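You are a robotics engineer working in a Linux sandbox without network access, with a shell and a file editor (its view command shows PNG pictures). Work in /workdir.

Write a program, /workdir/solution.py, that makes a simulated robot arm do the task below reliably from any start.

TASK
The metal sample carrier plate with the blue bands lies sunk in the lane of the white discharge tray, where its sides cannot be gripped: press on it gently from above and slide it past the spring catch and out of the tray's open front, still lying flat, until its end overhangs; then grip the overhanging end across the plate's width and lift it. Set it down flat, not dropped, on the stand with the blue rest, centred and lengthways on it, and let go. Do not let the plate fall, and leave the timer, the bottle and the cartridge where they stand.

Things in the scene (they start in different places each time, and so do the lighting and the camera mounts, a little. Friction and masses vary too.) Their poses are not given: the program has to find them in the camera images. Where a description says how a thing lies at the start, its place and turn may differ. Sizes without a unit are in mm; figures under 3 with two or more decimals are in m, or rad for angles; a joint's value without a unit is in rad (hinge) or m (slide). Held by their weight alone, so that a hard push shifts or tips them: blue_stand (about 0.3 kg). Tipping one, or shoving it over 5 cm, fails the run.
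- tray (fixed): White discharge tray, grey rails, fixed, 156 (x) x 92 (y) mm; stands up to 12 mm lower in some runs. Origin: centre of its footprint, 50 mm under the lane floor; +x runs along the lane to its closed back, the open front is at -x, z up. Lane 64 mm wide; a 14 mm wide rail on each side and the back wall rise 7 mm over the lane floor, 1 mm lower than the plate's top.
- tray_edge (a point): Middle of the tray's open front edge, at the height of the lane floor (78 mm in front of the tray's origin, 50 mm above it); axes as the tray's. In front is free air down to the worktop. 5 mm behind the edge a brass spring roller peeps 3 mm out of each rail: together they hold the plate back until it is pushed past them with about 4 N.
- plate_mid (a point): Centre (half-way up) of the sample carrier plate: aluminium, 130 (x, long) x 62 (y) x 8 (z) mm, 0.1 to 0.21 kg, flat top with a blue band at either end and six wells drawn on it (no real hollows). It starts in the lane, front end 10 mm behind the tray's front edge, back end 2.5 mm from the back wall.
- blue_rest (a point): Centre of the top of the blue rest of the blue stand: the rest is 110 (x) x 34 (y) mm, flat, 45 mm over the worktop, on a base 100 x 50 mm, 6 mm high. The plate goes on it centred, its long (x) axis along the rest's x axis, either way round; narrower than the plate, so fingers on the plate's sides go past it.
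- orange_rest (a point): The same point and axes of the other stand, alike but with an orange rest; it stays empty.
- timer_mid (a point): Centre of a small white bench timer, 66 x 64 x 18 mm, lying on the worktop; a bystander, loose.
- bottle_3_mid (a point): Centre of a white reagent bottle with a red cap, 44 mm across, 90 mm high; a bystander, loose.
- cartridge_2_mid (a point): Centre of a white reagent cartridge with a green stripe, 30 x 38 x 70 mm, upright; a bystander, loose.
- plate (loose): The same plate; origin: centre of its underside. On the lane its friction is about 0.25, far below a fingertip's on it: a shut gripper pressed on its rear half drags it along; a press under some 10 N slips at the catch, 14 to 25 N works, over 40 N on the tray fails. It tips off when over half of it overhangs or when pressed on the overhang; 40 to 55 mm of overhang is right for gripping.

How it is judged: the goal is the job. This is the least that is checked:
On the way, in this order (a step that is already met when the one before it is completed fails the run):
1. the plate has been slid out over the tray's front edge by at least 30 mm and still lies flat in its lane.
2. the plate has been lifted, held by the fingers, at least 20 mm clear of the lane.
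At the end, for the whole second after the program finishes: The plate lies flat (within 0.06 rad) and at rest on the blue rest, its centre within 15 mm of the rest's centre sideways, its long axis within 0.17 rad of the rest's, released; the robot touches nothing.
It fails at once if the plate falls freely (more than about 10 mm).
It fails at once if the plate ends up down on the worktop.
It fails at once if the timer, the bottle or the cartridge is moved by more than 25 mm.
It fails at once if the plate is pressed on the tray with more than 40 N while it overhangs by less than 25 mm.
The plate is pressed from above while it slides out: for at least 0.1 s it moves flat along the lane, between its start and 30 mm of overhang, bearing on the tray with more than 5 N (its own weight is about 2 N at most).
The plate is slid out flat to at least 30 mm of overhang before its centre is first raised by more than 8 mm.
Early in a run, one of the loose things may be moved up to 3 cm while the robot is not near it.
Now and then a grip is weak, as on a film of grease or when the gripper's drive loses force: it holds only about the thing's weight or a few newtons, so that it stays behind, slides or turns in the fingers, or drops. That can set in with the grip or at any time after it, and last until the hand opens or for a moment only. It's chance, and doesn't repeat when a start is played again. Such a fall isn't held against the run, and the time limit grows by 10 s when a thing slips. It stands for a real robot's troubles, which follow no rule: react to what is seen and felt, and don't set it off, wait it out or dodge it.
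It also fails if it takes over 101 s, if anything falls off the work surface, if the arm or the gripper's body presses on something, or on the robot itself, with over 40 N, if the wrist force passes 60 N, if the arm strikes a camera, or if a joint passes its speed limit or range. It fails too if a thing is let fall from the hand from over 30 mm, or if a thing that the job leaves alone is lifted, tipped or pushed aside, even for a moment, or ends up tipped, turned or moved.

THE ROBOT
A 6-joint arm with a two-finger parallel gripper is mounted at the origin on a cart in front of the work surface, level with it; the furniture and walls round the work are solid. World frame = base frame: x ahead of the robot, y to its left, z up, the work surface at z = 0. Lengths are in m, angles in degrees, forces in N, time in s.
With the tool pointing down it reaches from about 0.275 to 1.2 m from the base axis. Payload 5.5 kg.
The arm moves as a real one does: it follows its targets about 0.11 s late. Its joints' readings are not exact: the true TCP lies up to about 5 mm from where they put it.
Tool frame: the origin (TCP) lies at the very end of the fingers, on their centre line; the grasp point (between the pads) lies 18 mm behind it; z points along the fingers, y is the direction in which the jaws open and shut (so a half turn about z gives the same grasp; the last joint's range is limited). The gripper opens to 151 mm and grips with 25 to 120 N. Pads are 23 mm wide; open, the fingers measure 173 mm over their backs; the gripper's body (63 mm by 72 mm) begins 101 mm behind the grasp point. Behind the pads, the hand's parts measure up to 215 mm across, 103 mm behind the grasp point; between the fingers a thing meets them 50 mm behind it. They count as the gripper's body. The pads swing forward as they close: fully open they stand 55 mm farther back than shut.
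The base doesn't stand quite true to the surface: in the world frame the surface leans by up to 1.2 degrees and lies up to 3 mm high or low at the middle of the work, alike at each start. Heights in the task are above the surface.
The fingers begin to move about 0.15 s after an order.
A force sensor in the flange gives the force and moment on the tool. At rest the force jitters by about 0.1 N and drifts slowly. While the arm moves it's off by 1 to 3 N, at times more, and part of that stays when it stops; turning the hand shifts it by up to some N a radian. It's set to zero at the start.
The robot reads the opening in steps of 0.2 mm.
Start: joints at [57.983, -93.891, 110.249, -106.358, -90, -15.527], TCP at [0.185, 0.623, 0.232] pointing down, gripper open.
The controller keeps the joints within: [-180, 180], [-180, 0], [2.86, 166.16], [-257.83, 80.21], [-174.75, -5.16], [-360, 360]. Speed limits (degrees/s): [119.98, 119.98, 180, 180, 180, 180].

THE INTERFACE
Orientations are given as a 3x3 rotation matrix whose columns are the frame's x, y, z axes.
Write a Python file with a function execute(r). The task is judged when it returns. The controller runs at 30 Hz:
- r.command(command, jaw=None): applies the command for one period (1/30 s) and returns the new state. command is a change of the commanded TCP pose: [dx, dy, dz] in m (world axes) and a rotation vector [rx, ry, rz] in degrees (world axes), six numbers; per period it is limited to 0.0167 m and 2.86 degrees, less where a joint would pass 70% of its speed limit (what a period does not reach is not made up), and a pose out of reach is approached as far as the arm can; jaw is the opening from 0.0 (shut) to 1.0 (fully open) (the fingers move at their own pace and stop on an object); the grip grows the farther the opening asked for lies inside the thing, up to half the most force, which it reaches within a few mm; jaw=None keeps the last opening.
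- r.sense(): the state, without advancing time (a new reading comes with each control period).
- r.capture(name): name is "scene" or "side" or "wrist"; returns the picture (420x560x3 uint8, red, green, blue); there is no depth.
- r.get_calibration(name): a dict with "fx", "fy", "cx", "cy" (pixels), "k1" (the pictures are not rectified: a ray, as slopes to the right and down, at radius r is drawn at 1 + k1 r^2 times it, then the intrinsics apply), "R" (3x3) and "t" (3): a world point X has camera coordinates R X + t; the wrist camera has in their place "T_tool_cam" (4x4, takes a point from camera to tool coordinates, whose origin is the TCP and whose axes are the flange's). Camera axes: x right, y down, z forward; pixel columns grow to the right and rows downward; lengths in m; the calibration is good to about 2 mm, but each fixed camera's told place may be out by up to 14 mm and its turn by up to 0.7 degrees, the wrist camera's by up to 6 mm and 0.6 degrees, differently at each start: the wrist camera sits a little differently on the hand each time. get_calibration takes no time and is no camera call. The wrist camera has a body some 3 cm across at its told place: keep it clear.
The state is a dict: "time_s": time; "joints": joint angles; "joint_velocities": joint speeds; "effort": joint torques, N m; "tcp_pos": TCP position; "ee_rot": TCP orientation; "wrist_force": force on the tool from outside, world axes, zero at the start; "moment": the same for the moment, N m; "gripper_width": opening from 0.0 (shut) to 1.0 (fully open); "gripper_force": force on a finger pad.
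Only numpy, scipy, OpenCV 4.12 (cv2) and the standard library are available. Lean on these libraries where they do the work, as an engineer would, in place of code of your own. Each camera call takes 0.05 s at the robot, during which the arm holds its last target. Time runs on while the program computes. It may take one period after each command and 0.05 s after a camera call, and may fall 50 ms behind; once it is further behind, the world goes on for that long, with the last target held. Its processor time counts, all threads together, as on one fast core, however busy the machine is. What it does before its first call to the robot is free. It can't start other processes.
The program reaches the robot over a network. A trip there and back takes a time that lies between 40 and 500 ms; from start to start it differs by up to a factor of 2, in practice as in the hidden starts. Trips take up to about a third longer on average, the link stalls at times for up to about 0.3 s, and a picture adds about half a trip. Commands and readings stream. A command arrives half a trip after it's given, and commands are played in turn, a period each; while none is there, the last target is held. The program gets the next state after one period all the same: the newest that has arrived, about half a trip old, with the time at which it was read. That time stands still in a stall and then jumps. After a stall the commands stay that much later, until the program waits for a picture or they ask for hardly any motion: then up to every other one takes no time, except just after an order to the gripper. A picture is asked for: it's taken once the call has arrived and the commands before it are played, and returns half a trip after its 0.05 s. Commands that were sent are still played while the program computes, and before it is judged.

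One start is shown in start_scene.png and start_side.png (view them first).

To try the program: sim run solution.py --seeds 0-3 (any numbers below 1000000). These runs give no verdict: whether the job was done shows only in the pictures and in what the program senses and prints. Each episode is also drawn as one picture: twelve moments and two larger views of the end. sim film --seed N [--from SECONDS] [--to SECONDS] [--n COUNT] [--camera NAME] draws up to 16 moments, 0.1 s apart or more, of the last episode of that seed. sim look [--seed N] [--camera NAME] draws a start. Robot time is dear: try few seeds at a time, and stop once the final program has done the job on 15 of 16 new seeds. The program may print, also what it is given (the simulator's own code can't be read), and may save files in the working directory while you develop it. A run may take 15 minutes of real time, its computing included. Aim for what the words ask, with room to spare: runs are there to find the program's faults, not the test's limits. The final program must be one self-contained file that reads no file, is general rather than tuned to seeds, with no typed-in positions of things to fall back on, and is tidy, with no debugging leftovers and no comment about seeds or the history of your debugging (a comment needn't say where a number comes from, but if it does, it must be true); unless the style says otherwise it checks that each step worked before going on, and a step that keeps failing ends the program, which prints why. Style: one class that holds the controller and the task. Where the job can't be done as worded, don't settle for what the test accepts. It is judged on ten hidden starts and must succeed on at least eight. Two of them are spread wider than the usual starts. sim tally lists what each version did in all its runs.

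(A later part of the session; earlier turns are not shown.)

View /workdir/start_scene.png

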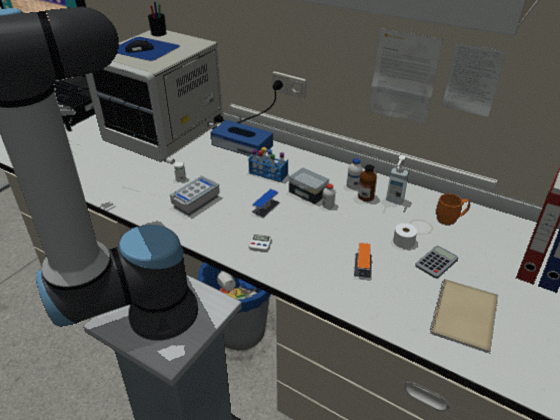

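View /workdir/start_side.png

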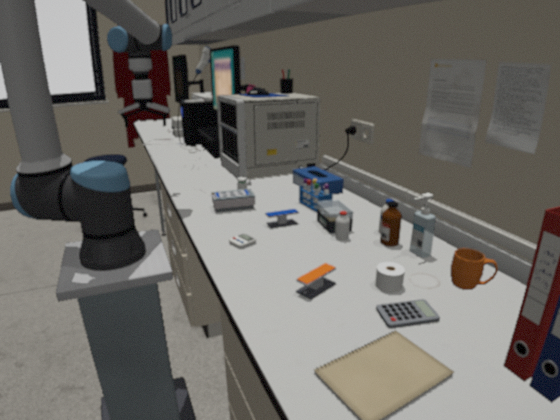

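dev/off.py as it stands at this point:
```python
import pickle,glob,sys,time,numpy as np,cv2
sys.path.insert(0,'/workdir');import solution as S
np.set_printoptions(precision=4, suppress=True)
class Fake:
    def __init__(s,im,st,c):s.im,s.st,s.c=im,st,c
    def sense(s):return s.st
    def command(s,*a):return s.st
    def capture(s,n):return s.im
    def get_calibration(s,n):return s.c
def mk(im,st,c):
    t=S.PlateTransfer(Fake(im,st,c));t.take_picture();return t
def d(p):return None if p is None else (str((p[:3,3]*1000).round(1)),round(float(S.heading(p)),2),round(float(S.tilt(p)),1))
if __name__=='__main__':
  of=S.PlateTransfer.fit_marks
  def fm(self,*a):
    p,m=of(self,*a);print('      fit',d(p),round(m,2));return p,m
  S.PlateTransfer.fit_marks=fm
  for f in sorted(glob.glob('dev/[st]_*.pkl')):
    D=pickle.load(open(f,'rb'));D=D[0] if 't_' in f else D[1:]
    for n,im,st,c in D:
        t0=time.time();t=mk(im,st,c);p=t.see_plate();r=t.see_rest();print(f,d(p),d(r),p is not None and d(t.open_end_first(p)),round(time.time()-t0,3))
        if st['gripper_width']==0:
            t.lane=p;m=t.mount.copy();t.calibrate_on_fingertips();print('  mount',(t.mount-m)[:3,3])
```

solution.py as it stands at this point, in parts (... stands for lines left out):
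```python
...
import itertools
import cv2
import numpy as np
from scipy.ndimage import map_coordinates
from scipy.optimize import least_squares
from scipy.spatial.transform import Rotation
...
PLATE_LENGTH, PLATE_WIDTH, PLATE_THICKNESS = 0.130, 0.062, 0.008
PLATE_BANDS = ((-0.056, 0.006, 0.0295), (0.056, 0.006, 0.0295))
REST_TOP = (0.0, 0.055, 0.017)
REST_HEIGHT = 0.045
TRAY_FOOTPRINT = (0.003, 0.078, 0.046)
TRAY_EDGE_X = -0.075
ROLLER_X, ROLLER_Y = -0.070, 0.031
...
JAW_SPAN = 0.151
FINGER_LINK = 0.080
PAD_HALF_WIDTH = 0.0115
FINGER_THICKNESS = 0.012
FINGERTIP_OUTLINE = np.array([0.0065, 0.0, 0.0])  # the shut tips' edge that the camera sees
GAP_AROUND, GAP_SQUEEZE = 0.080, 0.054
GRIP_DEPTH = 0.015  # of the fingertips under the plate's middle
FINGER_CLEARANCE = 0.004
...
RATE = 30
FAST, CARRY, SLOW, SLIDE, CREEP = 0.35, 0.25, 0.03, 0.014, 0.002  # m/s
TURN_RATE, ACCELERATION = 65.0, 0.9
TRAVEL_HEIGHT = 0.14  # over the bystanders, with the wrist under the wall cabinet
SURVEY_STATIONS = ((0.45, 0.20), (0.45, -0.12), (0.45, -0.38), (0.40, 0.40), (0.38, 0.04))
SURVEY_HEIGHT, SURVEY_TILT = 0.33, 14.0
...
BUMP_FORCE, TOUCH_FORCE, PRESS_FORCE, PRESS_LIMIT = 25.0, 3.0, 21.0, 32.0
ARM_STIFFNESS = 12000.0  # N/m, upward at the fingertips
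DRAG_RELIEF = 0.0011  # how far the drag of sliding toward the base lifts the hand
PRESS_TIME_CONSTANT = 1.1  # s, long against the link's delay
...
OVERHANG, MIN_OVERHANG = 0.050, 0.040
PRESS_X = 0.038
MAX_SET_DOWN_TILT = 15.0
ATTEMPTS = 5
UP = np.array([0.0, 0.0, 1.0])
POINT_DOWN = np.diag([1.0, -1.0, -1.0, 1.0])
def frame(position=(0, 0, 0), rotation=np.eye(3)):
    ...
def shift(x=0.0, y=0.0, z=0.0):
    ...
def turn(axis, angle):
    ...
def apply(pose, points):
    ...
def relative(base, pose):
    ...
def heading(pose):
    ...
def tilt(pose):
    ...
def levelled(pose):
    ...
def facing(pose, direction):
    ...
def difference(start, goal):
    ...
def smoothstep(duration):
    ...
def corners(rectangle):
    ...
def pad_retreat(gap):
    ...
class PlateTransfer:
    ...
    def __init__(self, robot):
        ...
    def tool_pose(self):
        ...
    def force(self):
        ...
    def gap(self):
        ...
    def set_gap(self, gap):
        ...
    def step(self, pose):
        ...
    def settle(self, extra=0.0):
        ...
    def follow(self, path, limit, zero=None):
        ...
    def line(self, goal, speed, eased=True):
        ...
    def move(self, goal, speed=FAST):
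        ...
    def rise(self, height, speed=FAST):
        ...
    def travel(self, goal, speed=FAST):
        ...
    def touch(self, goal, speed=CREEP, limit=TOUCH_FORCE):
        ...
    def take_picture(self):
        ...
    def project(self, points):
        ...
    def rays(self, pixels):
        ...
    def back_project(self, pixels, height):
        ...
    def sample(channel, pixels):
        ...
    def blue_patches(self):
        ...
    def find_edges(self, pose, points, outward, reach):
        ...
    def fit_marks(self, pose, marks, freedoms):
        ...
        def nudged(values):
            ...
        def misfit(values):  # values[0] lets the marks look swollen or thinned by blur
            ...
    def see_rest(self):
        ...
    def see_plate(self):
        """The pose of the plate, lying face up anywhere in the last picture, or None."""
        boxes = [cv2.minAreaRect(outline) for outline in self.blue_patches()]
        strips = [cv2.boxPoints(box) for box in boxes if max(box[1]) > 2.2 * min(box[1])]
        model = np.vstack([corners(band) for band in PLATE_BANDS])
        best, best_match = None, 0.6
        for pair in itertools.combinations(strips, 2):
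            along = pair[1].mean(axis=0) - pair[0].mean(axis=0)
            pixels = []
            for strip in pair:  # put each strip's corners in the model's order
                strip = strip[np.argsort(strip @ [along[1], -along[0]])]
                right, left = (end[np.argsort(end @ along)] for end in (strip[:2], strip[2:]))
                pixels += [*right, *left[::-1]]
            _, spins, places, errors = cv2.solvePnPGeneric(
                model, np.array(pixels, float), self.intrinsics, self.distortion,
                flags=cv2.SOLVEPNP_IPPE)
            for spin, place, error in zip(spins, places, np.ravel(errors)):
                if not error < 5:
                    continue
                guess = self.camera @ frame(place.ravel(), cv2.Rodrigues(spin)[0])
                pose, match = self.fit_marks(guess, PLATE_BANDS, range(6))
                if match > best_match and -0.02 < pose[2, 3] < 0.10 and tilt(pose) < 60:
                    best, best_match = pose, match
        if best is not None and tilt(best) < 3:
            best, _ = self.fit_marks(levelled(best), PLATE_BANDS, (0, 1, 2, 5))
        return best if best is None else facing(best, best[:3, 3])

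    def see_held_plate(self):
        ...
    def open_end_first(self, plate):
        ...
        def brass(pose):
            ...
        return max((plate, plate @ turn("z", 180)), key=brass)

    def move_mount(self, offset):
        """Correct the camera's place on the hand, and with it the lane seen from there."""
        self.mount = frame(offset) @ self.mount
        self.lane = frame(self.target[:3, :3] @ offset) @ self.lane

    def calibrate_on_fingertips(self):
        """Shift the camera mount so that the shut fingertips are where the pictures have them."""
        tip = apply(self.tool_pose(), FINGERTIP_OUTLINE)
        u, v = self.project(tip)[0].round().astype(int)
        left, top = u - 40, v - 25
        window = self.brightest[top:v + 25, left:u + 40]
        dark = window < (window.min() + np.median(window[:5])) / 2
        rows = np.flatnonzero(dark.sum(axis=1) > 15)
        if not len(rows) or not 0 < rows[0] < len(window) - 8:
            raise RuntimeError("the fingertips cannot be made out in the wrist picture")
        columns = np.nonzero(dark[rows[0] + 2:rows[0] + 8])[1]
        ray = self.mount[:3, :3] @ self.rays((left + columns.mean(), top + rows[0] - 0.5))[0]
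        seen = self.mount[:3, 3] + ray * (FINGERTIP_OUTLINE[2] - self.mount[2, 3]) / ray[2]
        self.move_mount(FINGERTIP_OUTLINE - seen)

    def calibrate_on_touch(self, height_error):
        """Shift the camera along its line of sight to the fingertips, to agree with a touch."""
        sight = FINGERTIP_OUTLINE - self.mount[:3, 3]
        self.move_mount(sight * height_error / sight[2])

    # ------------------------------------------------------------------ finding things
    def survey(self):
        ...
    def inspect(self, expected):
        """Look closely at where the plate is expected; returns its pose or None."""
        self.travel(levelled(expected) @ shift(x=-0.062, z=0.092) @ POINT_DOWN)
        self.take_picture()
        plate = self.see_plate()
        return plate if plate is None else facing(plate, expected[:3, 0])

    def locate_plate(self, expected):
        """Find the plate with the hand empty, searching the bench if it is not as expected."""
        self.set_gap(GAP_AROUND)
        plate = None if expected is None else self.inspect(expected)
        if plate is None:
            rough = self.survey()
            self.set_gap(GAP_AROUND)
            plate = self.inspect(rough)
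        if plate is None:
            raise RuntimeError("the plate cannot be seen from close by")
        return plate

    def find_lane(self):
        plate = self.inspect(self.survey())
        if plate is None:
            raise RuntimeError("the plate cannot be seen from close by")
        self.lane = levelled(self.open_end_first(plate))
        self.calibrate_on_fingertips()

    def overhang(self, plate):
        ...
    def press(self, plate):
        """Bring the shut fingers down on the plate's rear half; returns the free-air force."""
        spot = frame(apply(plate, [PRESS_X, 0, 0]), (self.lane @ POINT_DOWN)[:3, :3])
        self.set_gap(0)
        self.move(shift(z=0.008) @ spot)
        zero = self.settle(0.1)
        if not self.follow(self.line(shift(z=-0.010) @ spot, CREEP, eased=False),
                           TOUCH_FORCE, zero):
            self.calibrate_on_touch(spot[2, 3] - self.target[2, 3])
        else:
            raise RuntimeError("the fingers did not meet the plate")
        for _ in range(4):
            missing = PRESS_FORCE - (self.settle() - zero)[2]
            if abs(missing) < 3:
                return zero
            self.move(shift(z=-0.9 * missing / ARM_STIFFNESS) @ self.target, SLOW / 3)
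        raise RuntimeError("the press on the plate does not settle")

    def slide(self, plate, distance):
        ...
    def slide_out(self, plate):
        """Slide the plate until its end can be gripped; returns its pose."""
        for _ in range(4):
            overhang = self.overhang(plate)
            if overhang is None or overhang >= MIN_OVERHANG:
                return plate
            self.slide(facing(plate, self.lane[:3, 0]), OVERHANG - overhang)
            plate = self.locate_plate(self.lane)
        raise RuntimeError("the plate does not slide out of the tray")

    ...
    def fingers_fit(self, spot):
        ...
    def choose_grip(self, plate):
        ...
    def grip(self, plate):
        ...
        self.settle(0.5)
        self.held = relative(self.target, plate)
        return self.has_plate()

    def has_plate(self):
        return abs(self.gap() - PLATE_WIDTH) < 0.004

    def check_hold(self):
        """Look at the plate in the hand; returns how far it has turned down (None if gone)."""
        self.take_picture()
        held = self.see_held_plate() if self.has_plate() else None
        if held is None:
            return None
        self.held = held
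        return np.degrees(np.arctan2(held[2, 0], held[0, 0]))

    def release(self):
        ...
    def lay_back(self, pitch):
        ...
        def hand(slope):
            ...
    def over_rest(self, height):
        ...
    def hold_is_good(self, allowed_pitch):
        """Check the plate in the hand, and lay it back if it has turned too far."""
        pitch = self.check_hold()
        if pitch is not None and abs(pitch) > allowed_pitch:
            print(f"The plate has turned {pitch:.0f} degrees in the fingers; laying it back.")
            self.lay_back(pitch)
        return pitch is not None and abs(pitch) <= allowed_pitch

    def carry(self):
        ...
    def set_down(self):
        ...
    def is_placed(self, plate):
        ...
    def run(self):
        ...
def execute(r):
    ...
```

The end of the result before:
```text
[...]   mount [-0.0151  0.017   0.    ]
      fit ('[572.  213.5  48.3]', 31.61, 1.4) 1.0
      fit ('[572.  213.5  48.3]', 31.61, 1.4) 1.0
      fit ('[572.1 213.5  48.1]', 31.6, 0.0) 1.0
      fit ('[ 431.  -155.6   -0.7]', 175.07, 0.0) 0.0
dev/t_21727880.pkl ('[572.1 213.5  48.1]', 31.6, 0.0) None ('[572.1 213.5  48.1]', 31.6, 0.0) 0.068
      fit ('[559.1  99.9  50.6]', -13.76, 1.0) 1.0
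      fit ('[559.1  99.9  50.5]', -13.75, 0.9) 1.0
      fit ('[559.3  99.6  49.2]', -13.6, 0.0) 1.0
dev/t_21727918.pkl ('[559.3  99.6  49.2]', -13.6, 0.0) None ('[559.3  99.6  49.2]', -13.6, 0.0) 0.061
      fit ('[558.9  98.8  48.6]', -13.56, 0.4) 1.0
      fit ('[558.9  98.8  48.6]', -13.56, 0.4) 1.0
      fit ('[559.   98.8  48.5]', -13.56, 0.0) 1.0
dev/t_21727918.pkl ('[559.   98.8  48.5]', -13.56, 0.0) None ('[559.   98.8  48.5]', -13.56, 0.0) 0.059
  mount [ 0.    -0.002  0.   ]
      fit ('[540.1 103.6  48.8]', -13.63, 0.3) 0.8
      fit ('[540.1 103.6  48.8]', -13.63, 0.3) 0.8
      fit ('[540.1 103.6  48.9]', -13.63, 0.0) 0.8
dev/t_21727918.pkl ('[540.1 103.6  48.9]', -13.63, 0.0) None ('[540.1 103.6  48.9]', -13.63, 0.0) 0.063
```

```bash
cd /workdir; python3 - <<'E'
s=open('solution.py').read()
a=s.index("        dark = window < (window.min()");b=s.index("        rows = np.flatnonzero(dark.sum")
s=s[:a]+"""        _, labels = cv2.connectedComponents((window < window.min() + 0.18).astype(np.uint8))
        dark = labels == labels.flat[window.argmin()]
"""+s[b:]
s=s.replace("best, best_match = None, 0.6\n","best, best_match = None, 0.65\n").replace("tilt(best) < 3:","tilt(best) < 3.5:")
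open('solution.py','w').write(s)
E
cat > dev/harness.py <<'E'
import pickle,time,numpy as np,traceback,os
np.set_printoptions(precision=4, suppress=True)
class Rec:
    def __init__(s,r):s.r=r;s.log=[];s.pics=[];s.t=None;s.tag=''
    def sense(s):return s.r.sense()
    def get_calibration(s,n):return s.r.get_calibration(n)
    def command(s,c,j=None):
        st=s.r.command(c,j);s.log.append((s.tag,s.t.target.copy(),j,st));return st
    def capture(s,n):
        im=s.r.capture(n);s.pics.append((s.tag,im,s.r.sense(),s.r.get_calibration(n),s.t.mount.copy(),s.t.held));return im
def d(p):
    if isinstance(p,np.ndarray) and p.shape==(4,4):return f"{(p[:3,3]*1000).round(1)} yaw {heading(p):.1f} tilt {tilt(p):.1f}"
    return str(p)
def traced(cls,rec):
    class T(cls):pass
    def wrap(n):
        f=getattr(cls,n)
        def g(self,*a,**k):
            old=rec.tag;rec.tag=n if n not in('see_plate','see_rest') else old
            t0=self.state['time_s'];out=f(self,*a,**k);rec.tag=old
            if not(n.startswith('see') and out is None):
                ex=''
                if n in('calibrate_on_touch','calibrate_on_fingertips'):ex=str(((self.mount-rec.get_calibration('wrist')['T_tool_cam'])[:3,3]*1000).round(1))
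                if n=='check_hold':ex=d(self.held)+f" gap {self.gap()*1000:.1f} F {self.state['gripper_force']:.0f}"
                if n=='touch':ex=d(self.target)+' goal '+d(a[0])
                if n=='locate_plate':ex=f"overhang {self.overhang(out)} on rest {d(relative(self.rest,facing(out,self.rest[:3,0])))}"
                print(f"{t0:5.1f}-{self.state['time_s']:5.1f} {n}: {d(out)} {ex}")
            return out
        setattr(T,n,g)
    for n in('see_rest','survey','find_lane','calibrate_on_touch','calibrate_on_fingertips','press','slide','locate_plate','grip','check_hold','lay_back','set_down','touch','release'):wrap(n)
    return T
def go(r,cls,body=None):
    rec=Rec(r);t=traced(cls,rec)(rec);rec.t=t
    try:(body or (lambda t:t.run()))(t)
    except RuntimeError as e:print('STOP',e)
    except Exception:print(traceback.format_exc())
    finally:
        n=f"/workdir/dev/r_{int(time.time()*1000)%10**8}_{os.getpid()}.pkl";print(n,'delay',t.delay);pickle.dump((rec.pics,rec.log),open(n,'wb'))
E
cat > dev/mk.sh <<'E'
#!/bin/bash
# mk.sh tail.py -> dev/built_<name>.py
cat /workdir/solution.py /workdir/dev/harness.py /workdir/dev/$1.py > /workdir/dev/built_$1.py
E
chmod +x dev/mk.sh
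cat > dev/full.py <<'E'
def execute(r):go(r,PlateTransfer)
E
cat > dev/cal.py <<'E'
def body(t):
    t.find_lane()
    for yaw,dx,z in((0,-.07,.12),(80,-.062,.10),(160,-.062,.10),(80,-.05,.07),(0,-.062,.07),(-80,-.062,.10)):
        t.move(t.lane@turn('z',yaw)@shift(dx,0,z)@POINT_DOWN);t.take_picture();print(yaw,d(t.see_plate()))
    t.move(t.lane@shift(-.062,0,.092)@POINT_DOWN)
    t.lane=t.lane;plate=t.slide_out(t.lane)
    if t.grip(plate) and t.carry():
        t.set_down();t.locate_plate(t.rest@shift(z=.008))
def execute(r):go(r,PlateTransfer,body)
E
OMP_NUM_THREADS=1 python3 dev/off.py | grep mount; dev/mk.sh cal; sim run dev/built_cal.py --seeds 2-3
```

```text
  mount [-0.0007  0.0037  0.    ]
  mount [ 0.0007 -0.0019  0.    ]
seed 2: ran (63.43 s, 0.16 s of it while the program computed)
  peaks (forces smoothed over 0.04 s; joint_speed as a share of its limit): {'wrist_N': 21.73, 'joint_speed': 0.46}
  printed:
      5.5-  5.5 see_rest: [ 512.5 -202.3   37. ] yaw -22.4 tilt 0.0 
      0.0-  5.5 survey: [534.3 165.7  55.8] yaw -10.4 tilt 0.0 
      8.1-  8.1 calibrate_on_fingertips: None [ 1.4 -2.1  0. ]
      0.0-  8.1 find_lane: None 
    0 [535.1 169.6  55. ] yaw -10.3 tilt 0.0
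    80 [537.9 164.6  54.9] yaw -10.3 tilt 0.0
    160 [543.3 167.   55.1] yaw -10.1 tilt 0.0
    80 [537.8 164.8  54.9] yaw -10.4 tilt 0.0
    0 [535.  170.   54.9] yaw -10.4 tilt 0.0
    -80 [539.4 174.   54.9] yaw -10.2 tilt 0.0
     31.4- 31.4 calibrate_on_touch: None [ 2.  -2.2 -1.8]
     25.6- 33.1 press: [-3.0436 -1.1565  0.042 ] 
     25.6- 39.0 slide: None 
     39.0- 40.7 locate_plate: [477.5 180.6  54.7] yaw -10.3 tilt 0.0 overhang 0.04912852921938964 on rest [-178.2  340.7   17.8] yaw 12.1 tilt 0.0
     42.0- 45.3 touch: False [446.1 186.3  29.5] yaw -10.3 tilt 180.0 goal [446.1 186.3  29.5] yaw -10.3 tilt 180.0
     40.7- 46.6 grip: True 
     47.3- 48.3 check_hold: -0.7652911898574876 [ 31.9  -0.7 -25.4] yaw -0.1 tilt 179.2 gap 60.0 F 64
     50.8- 51.8 check_hold: -0.8886153322586385 [ 31.9  -0.7 -25.6] yaw -0.2 tilt 179.1 gap 60.0 F 64
     51.8- 51.8 see_rest: [ 515.2 -195.9   45.1] yaw -22.6 tilt 0.0 
     53.5- 54.6 check_hold: -0.8885914452871253 [ 31.8  -0.7 -25.6] yaw -0.2 tilt 179.1 gap 60.0 F 64
     54.8- 58.3 touch: True [ 485.3 -184.1   29.2] yaw -22.8 tilt 179.1 goal [ 485.2 -184.    21. ] yaw -22.8 tilt 179.1
     58.4- 60.1 release: None 
     54.6- 60.1 set_down: None 
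     60.1- 61.8 locate_plate: [ 515.1 -197.2   54.8] yaw -22.7 tilt 0.0 overhang None on rest [ 0.3 -1.3  9.8] yaw -0.1 tilt 0.0
    /workdir/dev/r_22138228_1277.pkl delay 0.7917000000000002
seed 3: ran (64.77 s, 0.22 s of it while the program computed)
  peaks (forces smoothed over 0.04 s; joint_speed as a share of its limit): {'wrist_N': 22.43, 'joint_speed': 0.46}
  printed:
      7.4-  7.4 see_rest: [ 439.3 -229.5   45.6] yaw -5.0 tilt 0.0 
      0.0-  7.4 survey: [554.   91.6  59.2] yaw 13.8 tilt 0.0 
     10.5- 10.5 calibrate_on_fingertips: None [-3.5 -0.6  0. ]
      0.0- 10.5 find_lane: None 
    0 [550.2  90.1  57.7] yaw 13.8 tilt 0.0
    80 [554.5  85.2  57.6] yaw 14.0 tilt 0.0
    160 [560.5  89.   58. ] yaw 14.0 tilt 0.0
    80 [554.7  85.4  57.7] yaw 13.8 tilt 0.0
    0 [550.4  90.3  57.7] yaw 13.8 tilt 0.0
    -80 [554.8  95.9  57.9] yaw 13.9 tilt 0.0
     34.5- 34.5 calibrate_on_touch: None [-3.9 -0.6  1.3]
     27.3- 36.5 press: [ 0.4287 -1.7603 -0.2238] 
     27.3- 42.5 slide: None 
     42.5- 44.2 locate_plate: [493.1  75.7  55.3] yaw 13.5 tilt 0.0 overhang 0.04860811144581841 on rest [ 27.1 308.7   9.7] yaw 18.5 tilt 0.0
     45.5- 48.6 touch: False [461.   68.   30.1] yaw 13.5 tilt 180.0 goal [461.   68.   30.1] yaw 13.5 tilt 180.0
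     44.2- 49.8 grip: True 
     50.5- 51.3 check_hold: -0.022538778770111904 [ 33.4  -0.2 -24.8] yaw 0.1 tilt 180.0 gap 60.0 F 64
     53.4- 54.2 check_hold: -0.013300781734957905 [ 33.3  -0.2 -24.7] yaw 0.1 tilt 180.0 gap 60.0 F 64
     54.2- 54.2 see_rest: [ 438.4 -228.3   43.6] yaw -5.3 tilt 0.0 
     56.0- 56.8 check_hold: 0.015695533149721382 [ 33.3  -0.2 -24.7] yaw 0.1 tilt 180.0 gap 60.0 F 64
     57.0- 60.0 touch: True [ 405.1 -225.4   28.5] yaw -5.2 tilt 180.0 goal [ 405.1 -225.5   19.9] yaw -5.2 tilt 180.0
     60.1- 61.6 release: None 
     56.8- 61.6 set_down: None 
     61.6- 63.2 locate_plate: [ 437.6 -228.2   53.3] yaw -5.4 tilt 0.0 overhang None on rest [-0.8  0.   9.7] yaw -0.0 tilt 0.0
    /workdir/dev/r_22139214_1278.pkl delay 0.7667000000000016
seed 2 drawn, picture: /workdir/pics/film_9_2.png
seed 3 drawn, picture: /workdir/pics/film_9_3.png
2 run
```

```bash
cd /workdir; cat > dev/show.py <<'E'
import pickle,sys,numpy as np,cv2
pics,log=pickle.load(open(sys.argv[1],'rb'))
a=int(sys.argv[2]) if len(sys.argv)>2 else 0
ims=[]
for p in pics[a:][:12]:
    im=p[1][...,::-1].copy();cv2.putText(im,f"{p[0]} {p[2]['time_s']:.1f}",(5,410),0,.6,(0,255,255),2);ims.append(im)
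while len(ims)%3:ims.append(ims[0]*0)
cv2.imwrite('/workdir/dev/v.png',np.vstack([np.hstack(ims[i:i+3]) for i in range(0,len(ims),3)]))
E
cat > dev/tr.py <<'E'
import pickle,sys,numpy as np
np.set_printoptions(precision=3, suppress=True,linewidth=200)
pics,log=pickle.load(open(sys.argv[1],'rb'));a,b,n=map(float,sys.argv[2:5])
for tag,T,j,s in [l for l in log if a<=l[3]['time_s']<=b][::int(n)]:
    print(f"{s['time_s']:.2f} {tag:10s}",(T[:3,3]*1000).round(1),(s['tcp_pos']*1000).round(1),'F',s['wrist_force'].round(1),'M',(s['ee_rot'].T@s['moment']).round(3),f"gap {s['gripper_width']*151:.1f} {s['gripper_force']:.1f}")
E
python3 dev/show.py dev/r_22138228_1277.pkl 8; python3 dev/tr.py dev/r_22138228_1277.pkl 30.5 61 7
```

View /workdir/dev/v.png

```text
30.51 press      [572.5 163.   56.4] [572.5 163.   57.4] F [-3.  -1.3  0.2] M [-0.009  0.021  0.044] gap 0.0 0.0
30.63 press      [572.5 163.   55.9] [572.5 163.   57.1] F [-3.2 -1.3  0.2] M [-0.009  0.019  0.041] gap 0.0 0.0
30.98 press      [572.5 163.   55.5] [572.5 163.   56.5] F [-2.9 -1.4  0.3] M [-0.027  0.012  0.052] gap -0.0 0.0
31.23 press      [572.5 163.   55. ] [572.5 163.   56.3] F [-2.7 -1.5  0.7] M [-0.031 -0.016  0.034] gap 0.0 0.3
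31.31 press      [572.5 163.   54.5] [572.6 163.   56.2] F [-4.3 -1.3  6.5] M [-0.092 -0.601  0.042] gap 0.0 3.1
31.68 press      [572.5 163.   56.2] [573.3 163.1  56. ] F [-6.7 -0.9 16.6] M [-0.215 -1.453  0.018] gap 0.0 8.1
31.81 press      [572.5 163.   56.2] [573.5 163.   56. ] F [-7.2 -0.9 18.8] M [-0.252 -1.662  0.028] gap 0.0 9.3
32.12 press      [572.5 163.   56.2] [572.9 163.   56.3] F [-2.7 -1.4  0.4] M [0.004 0.097 0.025] gap 0.0 0.3
32.33 press      [572.5 163.   55. ] [572.7 163.   56.3] F [-2.3 -1.   0.7] M [0.018 0.138 0.026] gap -0.0 0.3
32.57 press      [572.5 163.   54.7] [572.7 163.   56.3] F [-2.3 -1.   0.6] M [0.03  0.133 0.032] gap -0.0 0.3
32.85 press      [572.5 163.   54.7] [572.8 163.   56.1] F [-5.5 -0.7 10. ] M [-0.132 -0.945  0.048] gap 0.0 5.0
33.01 press      [572.5 163.   54.7] [573.6 163.1  56. ] F [-7.6 -1.2 20.3] M [-0.269 -1.816  0.017] gap 0.0 10.2
33.31 slide      [572.4 163.1  54.6] [573.7 163.1  56. ] F [-7.8 -1.  20.3] M [-0.27  -1.826  0.026] gap 0.0 10.1
33.56 slide      [571.5 163.2  54.4] [573.7 163.1  56. ] F [-7.6 -0.9 20.3] M [-0.265 -1.82   0.022] gap 0.0 10.1
33.72 slide      [569.9 163.5  54. ] [573.7 163.1  56. ] F [-7.3 -0.9 19.9] M [-0.255 -1.602  0.017] gap 0.0 9.9
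34.01 slide      [567.6 163.9  53.6] [573.6 163.1  55.9] F [-1.7 -1.1 15.7] M [0.083 0.505 0.023] gap 0.0 7.8
34.24 slide      [564.5 164.5  53.5] [572.8 163.2  55.9] F [ 1.1 -2.2 16.3] M [-0.042  1.56   0.028] gap 0.0 8.1
34.42 slide      [561.3 165.1  53.5] [571.7 163.5  55.8] F [ 1.5 -2.1 19.9] M [-0.08   1.85   0.034] gap 0.0 9.8
34.72 slide      [558.1 165.7  53.4] [568.7 164.1  55.8] F [ 2.6 -2.6 19.2] M [-0.041  2.306  0.038] gap 0.0 9.8
34.95 slide      [554.9 166.2  53.4] [565.5 164.7  55.7] F [ 2.2 -2.2 20.5] M [-0.048  2.08   0.028] gap 0.0 10.3
35.13 slide      [551.7 166.8  53.4] [563.  165.1  55.7] F [ 2.1 -2.1 20.1] M [-0.053  2.074  0.029] gap 0.0 10.2
35.41 slide      [548.4 167.4  53.4] [559.2 165.8  55.6] F [ 2.  -2.1 20.5] M [-0.041  2.069  0.035] gap 0.0 10.2
35.64 slide      [545.2 168.   53.4] [555.9 166.4  55.6] F [ 2.5 -2.1 20.2] M [-0.052  2.048  0.032] gap 0.0 10.1
35.85 slide      [542.  168.6  53.4] [553.  166.9  55.5] F [ 2.5 -2.2 20.2] M [-0.056  2.024  0.03 ] gap 0.0 10.0
36.12 slide      [538.8 169.2  53.3] [549.3 167.6  55.5] F [ 1.8 -1.7 19.7] M [-0.052  2.005  0.03 ] gap 0.0 9.8
36.31 slide      [535.6 169.7  53.3] [546.7 168.1  55.5] F [ 1.9 -1.9 19.5] M [-0.049  2.006  0.029] gap 0.0 9.8
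36.50 slide      [532.4 170.3  53.3] [544.  168.6  55.4] F [ 1.9 -2.2 19.3] M [-0.059  1.988  0.019] gap 0.0 9.7
36.77 slide      [529.2 170.9  53.3] [540.3 169.2  55.4] F [ 2.  -2.  19.2] M [-0.044  1.957  0.034] gap 0.0 9.6
37.02 slide      [525.9 171.5  53.2] [536.7 169.9  55.3] F [ 2.1 -1.9 19.4] M [-0.049  1.951  0.021] gap 0.0 9.6
37.26 slide      [522.7 172.1  53.2] [533.5 170.5  55.3] F [ 2.3 -1.8 19. ] M [-0.07   1.945  0.027] gap 0.0 9.5
37.46 slide      [519.5 172.7  53.2] [530.7 171.   55.3] F [ 1.8 -2.2 19. ] M [-0.069  1.938  0.022] gap 0.0 9.5
37.59 slide      [516.3 173.2  53.1] [528.9 171.3  55.2] F [ 2.1 -2.6 19.4] M [-0.057  1.936  0.016] gap 0.0 9.5
37.95 slide      [513.1 173.8  53.1] [523.9 172.2  55.2] F [ 1.5 -2.3 19.5] M [-0.089  1.919  0.016] gap 0.0 9.5
38.13 slide      [513.1 173.8  58.1] [522.4 172.5  55.2] F [ 2.1 -2.2 18.6] M [-0.065  1.94   0.021] gap 0.0 9.4
38.31 slide      [513.1 173.8  61.1] [520.2 172.9  55.1] F [ 1.5 -2.3 18.8] M [-0.073  1.936  0.033] gap 0.0 9.4
38.57 slide      [513.1 173.8  61.1] [516.6 173.5  55.1] F [ 2.  -2.2 18.7] M [-0.076  1.913  0.03 ] gap 0.0 9.4
38.88 slide      [513.1 173.8  61.1] [513.1 173.8  58.2] F [-2.6 -1.3 -0.1] M [-0.005  0.01   0.041] gap 0.0 0.0
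39.15 locate_plate [511.4 174.1  64.8] [513.1 173.8  61.1] F [-2.6 -0.9 -0.4] M [-0.009  0.025  0.029] gap 0.0 0.0
39.34 locate_plate [498.6 176.5  93.9] [513.1 173.8  61.1] F [-2.6 -1.  -0.4] M [-0.     0.025  0.04 ] gap 0.0 0.0
39.52 locate_plate [482.6 179.4 130.3] [513.1 173.8  61.1] F [-2.8 -1.1 -0.3] M [0.004 0.022 0.047] gap 0.0 0.0
39.74 locate_plate [474.7 180.9 148.2] [511.3 174.1  64.3] F [-2.3 -1.2 -1.2] M [-0.013  0.109  0.052] gap 3.8 0.0
40.05 locate_plate [474.7 180.9 148.2] [494.6 177.2 103. ] F [-3.7 -1.8  0.3] M [0.    0.023 0.024] gap 53.1 0.0
40.93 grip       [469.8 181.8 134.3] [474.7 180.9 148.2] F [-2.9 -1.  -0.3] M [-0.008  0.022  0.044] gap 79.9 0.0
41.23 grip       [457.6 184.1  99.1] [474.7 180.9 148.2] F [-2.9 -1.  -0.3] M [0.003 0.027 0.041] gap 79.9 0.0
41.52 grip       [447.4 186.1  69.9] [473.4 181.2 143.9] F [-2.  -1.9  1.2] M [0.004 0.074 0.037] gap 79.9 0.0
41.77 grip       [446.1 186.3  62.5] [462.5 183.2 112.6] F [-3.3 -0.9 -0.4] M [-0.014  0.017  0.035] gap 79.9 0.0
41.95 grip       [446.1 186.3  49.5] [452.6 185.1  84.8] F [-2.4 -0.9 -0.3] M [-0.008 -0.016  0.024] gap 79.9 0.0
42.23 touch      [446.1 186.3  46. ] [446.  186.3  65.4] F [-2.6 -1.3  0.5] M [0.001 0.003 0.031] gap 79.9 0.0
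42.39 touch      [446.1 186.3  46. ] [446.2 186.3  58.5] F [-2.1 -1.8  0.7] M [-0.01   0.019  0.037] gap 79.9 0.0
42.65 touch      [446.1 186.3  46. ] [445.9 186.3  46.7] F [-2.6 -1.7 -0.3] M [-0.011  0.004  0.026] gap 79.9 0.0
42.94 touch      [446.1 186.3  45.7] [446.1 186.3  46. ] F [-2.8 -1.3  0.1] M [-0.008  0.02   0.042] gap 79.9 0.0
43.10 touch      [446.1 186.3  43.4] [446.1 186.3  46. ] F [-2.9 -1.2  0.3] M [-0.015  0.014  0.03 ] gap 79.9 0.0
43.38 touch      [446.1 186.3  41.1] [446.1 186.3  45.9] F [-2.7 -1.3  0.2] M [-0.003  0.014  0.038] gap 79.9 0.0
43.61 touch      [446.1 186.3  38.8] [446.1 186.3  44. ] F [-2.5 -1.   0.4] M [-0.022  0.023  0.039] gap 79.9 0.0
43.80 touch      [446.1 186.3  36.4] [446.1 186.3  42.2] F [-2.4 -0.9  0.4] M [-0.013  0.023  0.024] gap 79.9 0.0
44.07 touch      [446.1 186.3  34.1] [446.1 186.3  39.5] F [-2.5 -1.2 -0.1] M [-0.011  0.029  0.039] gap 79.9 0.0
44.31 touch      [446.1 186.3  31.8] [446.1 186.3  38.5] F [-2.9 -1.4  0.3] M [-0.015  0.037  0.028] gap 79.9 0.0
44.56 touch      [446.1 186.3  29.5] [446.1 186.3  36.1] F [-3.2 -1.3 -0.1] M [-0.01   0.022  0.037] gap 79.9 0.0
44.79 touch      [446.1 186.3  29.5] [446.1 186.3  33.8] F [-2.6 -0.9  0.4] M [-0.015  0.016  0.036] gap 79.9 0.0
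44.98 touch      [446.1 186.3  29.5] [446.1 186.3  32. ] F [-3.  -1.5  0.1] M [-0.014  0.022  0.03 ] gap 79.9 0.0
45.23 touch      [446.1 186.3  29.5] [446.  186.3  29.7] F [-3.1 -1.2  0.3] M [0.007 0.026 0.028] gap 79.9 0.0
45.49 grip       [446.1 186.3  29.5] [446.1 186.3  29.5] F [-2.6 -1.   0.2] M [-0.016  0.023  0.04 ] gap 79.9 0.0
45.74 grip       [446.1 186.3  29.5] [446.1 186.3  29.5] F [-2.6 -1.2  0.1] M [-0.012  0.024  0.034] gap 79.9 0.0
45.91 grip       [446.1 186.3  29.5] [446.1 186.3  29.5] F [-2.7 -1.3  0.2] M [0.002 0.039 0.034] gap 79.9 0.0
46.12 grip       [446.1 186.3  29.5] [446.4 186.4  29.8] F [-5.2 -1.1  8.3] M [-0.113 -0.73   0.035] gap 60.0 62.1
46.42 grip       [446.1 186.3  29.5] [446.5 186.4  29.9] F [-4.5 -1.1  6.8] M [-0.075 -0.564  0.039] gap 60.0 62.3
46.62 grip       [446.1 186.3  29.5] [446.5 186.4  29.9] F [-4.6 -1.1  6.7] M [-0.07  -0.553  0.052] gap 60.0 62.3
46.92            [446.1 186.3  35.4] [446.5 186.4  29.9] F [-4.5 -1.   6.8] M [-0.069 -0.56   0.042] gap 60.0 62.4
47.12            [446.1 186.3  48.6] [446.5 186.4  29.9] F [-4.7 -1.   6.8] M [-0.085 -0.548  0.027] gap 60.0 62.4
47.34 check_hold [446.1 186.3  54.5] [445.9 186.3  32.1] F [-2.9 -1.7 -1.4] M [-0.005 -0.072  0.043] gap 60.0 64.0
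48.32            [446.1 186.3  54.5] [445.9 186.3  54.4] F [-2.4 -1.  -1.5] M [-0.005 -0.01   0.021] gap 60.0 64.0
48.62            [446.1 186.3  73.4] [445.9 186.3  54.4] F [-2.6 -1.  -1.5] M [-0.004 -0.021  0.025] gap 60.0 64.0
48.83            [446.1 186.3 111. ] [445.9 186.3  54.5] F [-2.4 -1.1 -1.8] M [-0.008 -0.005  0.029] gap 60.0 64.0
49.03            [446.1 186.3 138.2] [445.7 186.3  64. ] F [-2.8 -0.7 -0. ] M [0.041 0.009 0.041] gap 60.0 64.0
49.27            [447.4 178.6 140. ] [445.9 186.3  95.4] F [-2.5 -0.8 -1. ] M [0.002 0.003 0.037] gap 60.0 64.0
49.54            [453.  146.2 140. ] [446.3 186.4 133.1] F [-1.4 -1.4  0.1] M [-0.004 -0.009  0.041] gap 60.0 64.0
49.79            [461.6  97.1 140. ] [446.9 181.3 139.9] F [-3.   0.5 -1.5] M [ 0.141 -0.075  0.038] gap 60.0 64.0
50.03            [471.4  40.7 140. ] [452.  151.9 139.9] F [-3.2 -1.6 -1.8] M [ 0.095 -0.065  0.038] gap 60.0 64.0
50.23            [480.8 -13.7 140. ] [456.9 123.8 139.9] F [-2.8 -0.4 -0.8] M [ 0.243 -0.118  0.019] gap 60.0 64.0
50.45            [488.3 -56.7 140. ] [465.4  75.8 139.9] F [-2.2 -0.3 -1.4] M [ 0.011 -0.023  0.031] gap 60.0 64.0
50.68            [492.2 -79.1 140. ] [475.2  19.3 139.9] F [-2.7 -1.5 -1.4] M [-0.046  0.011  0.037] gap 60.0 64.1
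50.92 check_hold [492.4 -80.4 140. ] [484.3 -33.2 139.9] F [-2.  -1.8 -1.3] M [-0.1    0.036  0.034] gap 60.0 64.1
51.89            [492.4 -80.9 140. ] [492.3 -80.4 139.9] F [-3.  -0.8 -1. ] M [-0.028 -0.026  0.04 ] gap 60.0 64.1
52.15            [ 490.7 -105.5  140. ] [492.3 -80.4 139.9] F [-2.8 -0.8 -1. ] M [-0.014 -0.019  0.022] gap 60.0 64.1
52.37            [ 487.8 -147.6  140. ] [492.3 -80.6 139.9] F [-3.   0.  -1.2] M [ 0.11  -0.06   0.032] gap 60.0 64.1
52.62            [ 485.5 -179.9  140. ] [ 490.9 -100.5  139.9] F [-3.6 -0.2 -0.5] M [ 0.116 -0.039  0.034] gap 60.0 64.1
52.84            [ 485.2 -184.   132.9] [ 488.4 -138.4  139.9] F [-4.  -1.6 -1. ] M [0.012 0.001 0.038] gap 60.0 64.1
53.09            [ 485.2 -184.    97.3] [ 485.8 -175.9  139.9] F [-2.1 -2.1 -1.8] M [-0.218  0.104  0.051] gap 60.0 64.1
53.31            [ 485.2 -184.    55.9] [ 485.4 -184.1  136.4] F [-3.4 -0.9  0.4] M [-0.049  0.05   0.025] gap 60.0 64.1
53.57 check_hold [ 485.2 -184.    36. ] [ 485.5 -184.3  118.3] F [-3.1 -0.9 -0.4] M [-0.016  0.048  0.045] gap 60.0 64.1
53.79 check_hold [ 485.2 -184.    36. ] [ 485.3 -184.1   79. ] F [-2.1 -0.1 -2.3] M [-0.018  0.043  0.035] gap 60.0 64.1
54.84 touch      [ 485.2 -184.    33. ] [ 485.1 -183.9   35.9] F [-3.2 -1.1 -0.9] M [-0.017  0.039  0.031] gap 60.0 64.1
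55.09 touch      [ 485.2 -184.    33. ] [ 485.1 -183.9   35.9] F [-3.2 -0.9 -1. ] M [-0.024  0.029  0.034] gap 60.0 64.1
55.21 touch      [ 485.2 -184.    33. ] [ 485.2 -184.    35.3] F [-3.3 -1.  -0.5] M [-0.027  0.047  0.042] gap 60.0 64.1
55.56 touch      [ 485.2 -184.    33. ] [ 485.1 -183.9   32.9] F [-3.2 -0.8 -1. ] M [-0.021  0.035  0.026] gap 60.0 64.1
55.72 touch      [ 485.2 -184.    33. ] [ 485.2 -183.9   32.9] F [-3.3 -0.9 -1. ] M [-0.018  0.042  0.045] gap 60.0 64.1
55.96 touch      [ 485.2 -184.    32.6] [ 485.2 -183.9   32.9] F [-3.3 -0.7 -0.9] M [0.002 0.03  0.038] gap 60.0 64.1
56.24 touch      [ 485.2 -184.    32.1] [ 485.2 -183.9   32.9] F [-3.2 -0.7 -0.9] M [-0.005  0.046  0.039] gap 60.0 64.1
56.50 touch      [ 485.2 -184.    31.6] [ 485.1 -183.9   32.6] F [-3.1 -0.7 -1.2] M [-0.018  0.041  0.038] gap 60.0 64.1
56.69 touch      [ 485.2 -184.    31.2] [ 485.2 -183.9   32.3] F [-3.1 -0.8 -1.3] M [-0.017  0.039  0.038] gap 60.0 64.1
56.95 touch      [ 485.2 -184.    30.7] [ 485.2 -183.9   31.6] F [-2.9 -0.9 -1.2] M [-0.009  0.024  0.046] gap 60.0 64.1
57.17 touch      [ 485.2 -184.    30.2] [ 485.1 -183.9   31.2] F [-3.2 -1.  -1.3] M [-0.006  0.045  0.037] gap 60.0 64.1
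57.38 touch      [ 485.2 -184.    29.8] [ 485.2 -183.9   30.8] F [-3.  -1.1 -1. ] M [-0.022  0.037  0.038] gap 60.0 64.1
57.65 touch      [ 485.2 -184.    29.3] [ 485.2 -184.    30.3] F [-3.4 -0.8 -0.4] M [-0.002  0.04   0.024] gap 60.0 64.1
57.88 touch      [ 485.2 -184.    28.8] [ 485.2 -184.    29.9] F [-3.5 -0.7  0.4] M [0.002 0.034 0.032] gap 60.0 64.1
58.11 touch      [ 485.2 -184.    28.4] [ 485.3 -184.    29.5] F [-3.9 -0.5  1.1] M [0.032 0.03  0.038] gap 60.0 64.2
58.32 touch      [ 485.3 -184.1   28.9] [ 485.4 -184.1   29.2] F [-4.7 -0.1  5.5] M [ 0.218 -0.383  0.001] gap 60.0 64.6
58.58 release    [ 485.3 -184.1   28.9] [ 485.8 -184.4   29.1] F [-6.1  1.4 14. ] M [ 0.521 -1.222 -0.023] gap 60.0 65.4
58.82 release    [ 485.3 -184.1   28.9] [ 485.9 -184.5   29.2] F [-2.5 -1.2  2.6] M [-0.012  0.526  0.06 ] gap 60.0 64.4
59.06 release    [ 485.3 -184.1   28.9] [ 485.6 -184.3   29.2] F [-2.8 -0.8  0.7] M [-0.002  0.253  0.047] gap 61.5 20.6
59.20 release    [ 485.3 -184.1   28.9] [ 485.3 -184.1   28.9] F [-3.2 -0.5 -0.1] M [-0.019  0.063  0.032] gap 79.9 0.0
59.48 release    [ 485.3 -184.1   28.9] [ 485.3 -184.1   28.9] F [-3.1 -0.7  0. ] M [-0.012  0.064  0.039] gap 79.9 0.0
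59.74 release    [ 485.4 -184.1   32.5] [ 485.3 -184.1   28.9] F [-3.4 -0.6 -0.1] M [-0.015  0.07   0.041] gap 79.9 0.0
59.94 release    [ 485.7 -184.2   54.8] [ 485.3 -184.1   28.9] F [-3.2 -0.5 -0.1] M [-0.014  0.063  0.037] gap 79.9 0.0
60.22 locate_plate [ 485.2 -184.    65.6] [ 485.2 -184.    29.3] F [-3.1 -0.9 -0.3] M [-0.013  0.073  0.035] gap 79.9 0.0
60.40 locate_plate [ 476.4 -180.1   91.4] [ 485.3 -184.    40.4] F [-2.1 -0.7 -0.3] M [-0.007  0.072  0.037] gap 79.9 0.0
60.66 locate_plate [ 464.2 -174.7  127.1] [ 486.  -184.4   62.2] F [-3.1 -0.8  0.7] M [-0.01   0.085  0.039] gap 79.9 0.0
60.92 locate_plate [ 458.  -172.   145.1] [ 480.8 -182.    77.8] F [-3.3 -1.  -0.3] M [-0.006  0.122  0.037] gap 79.9 0.0
```

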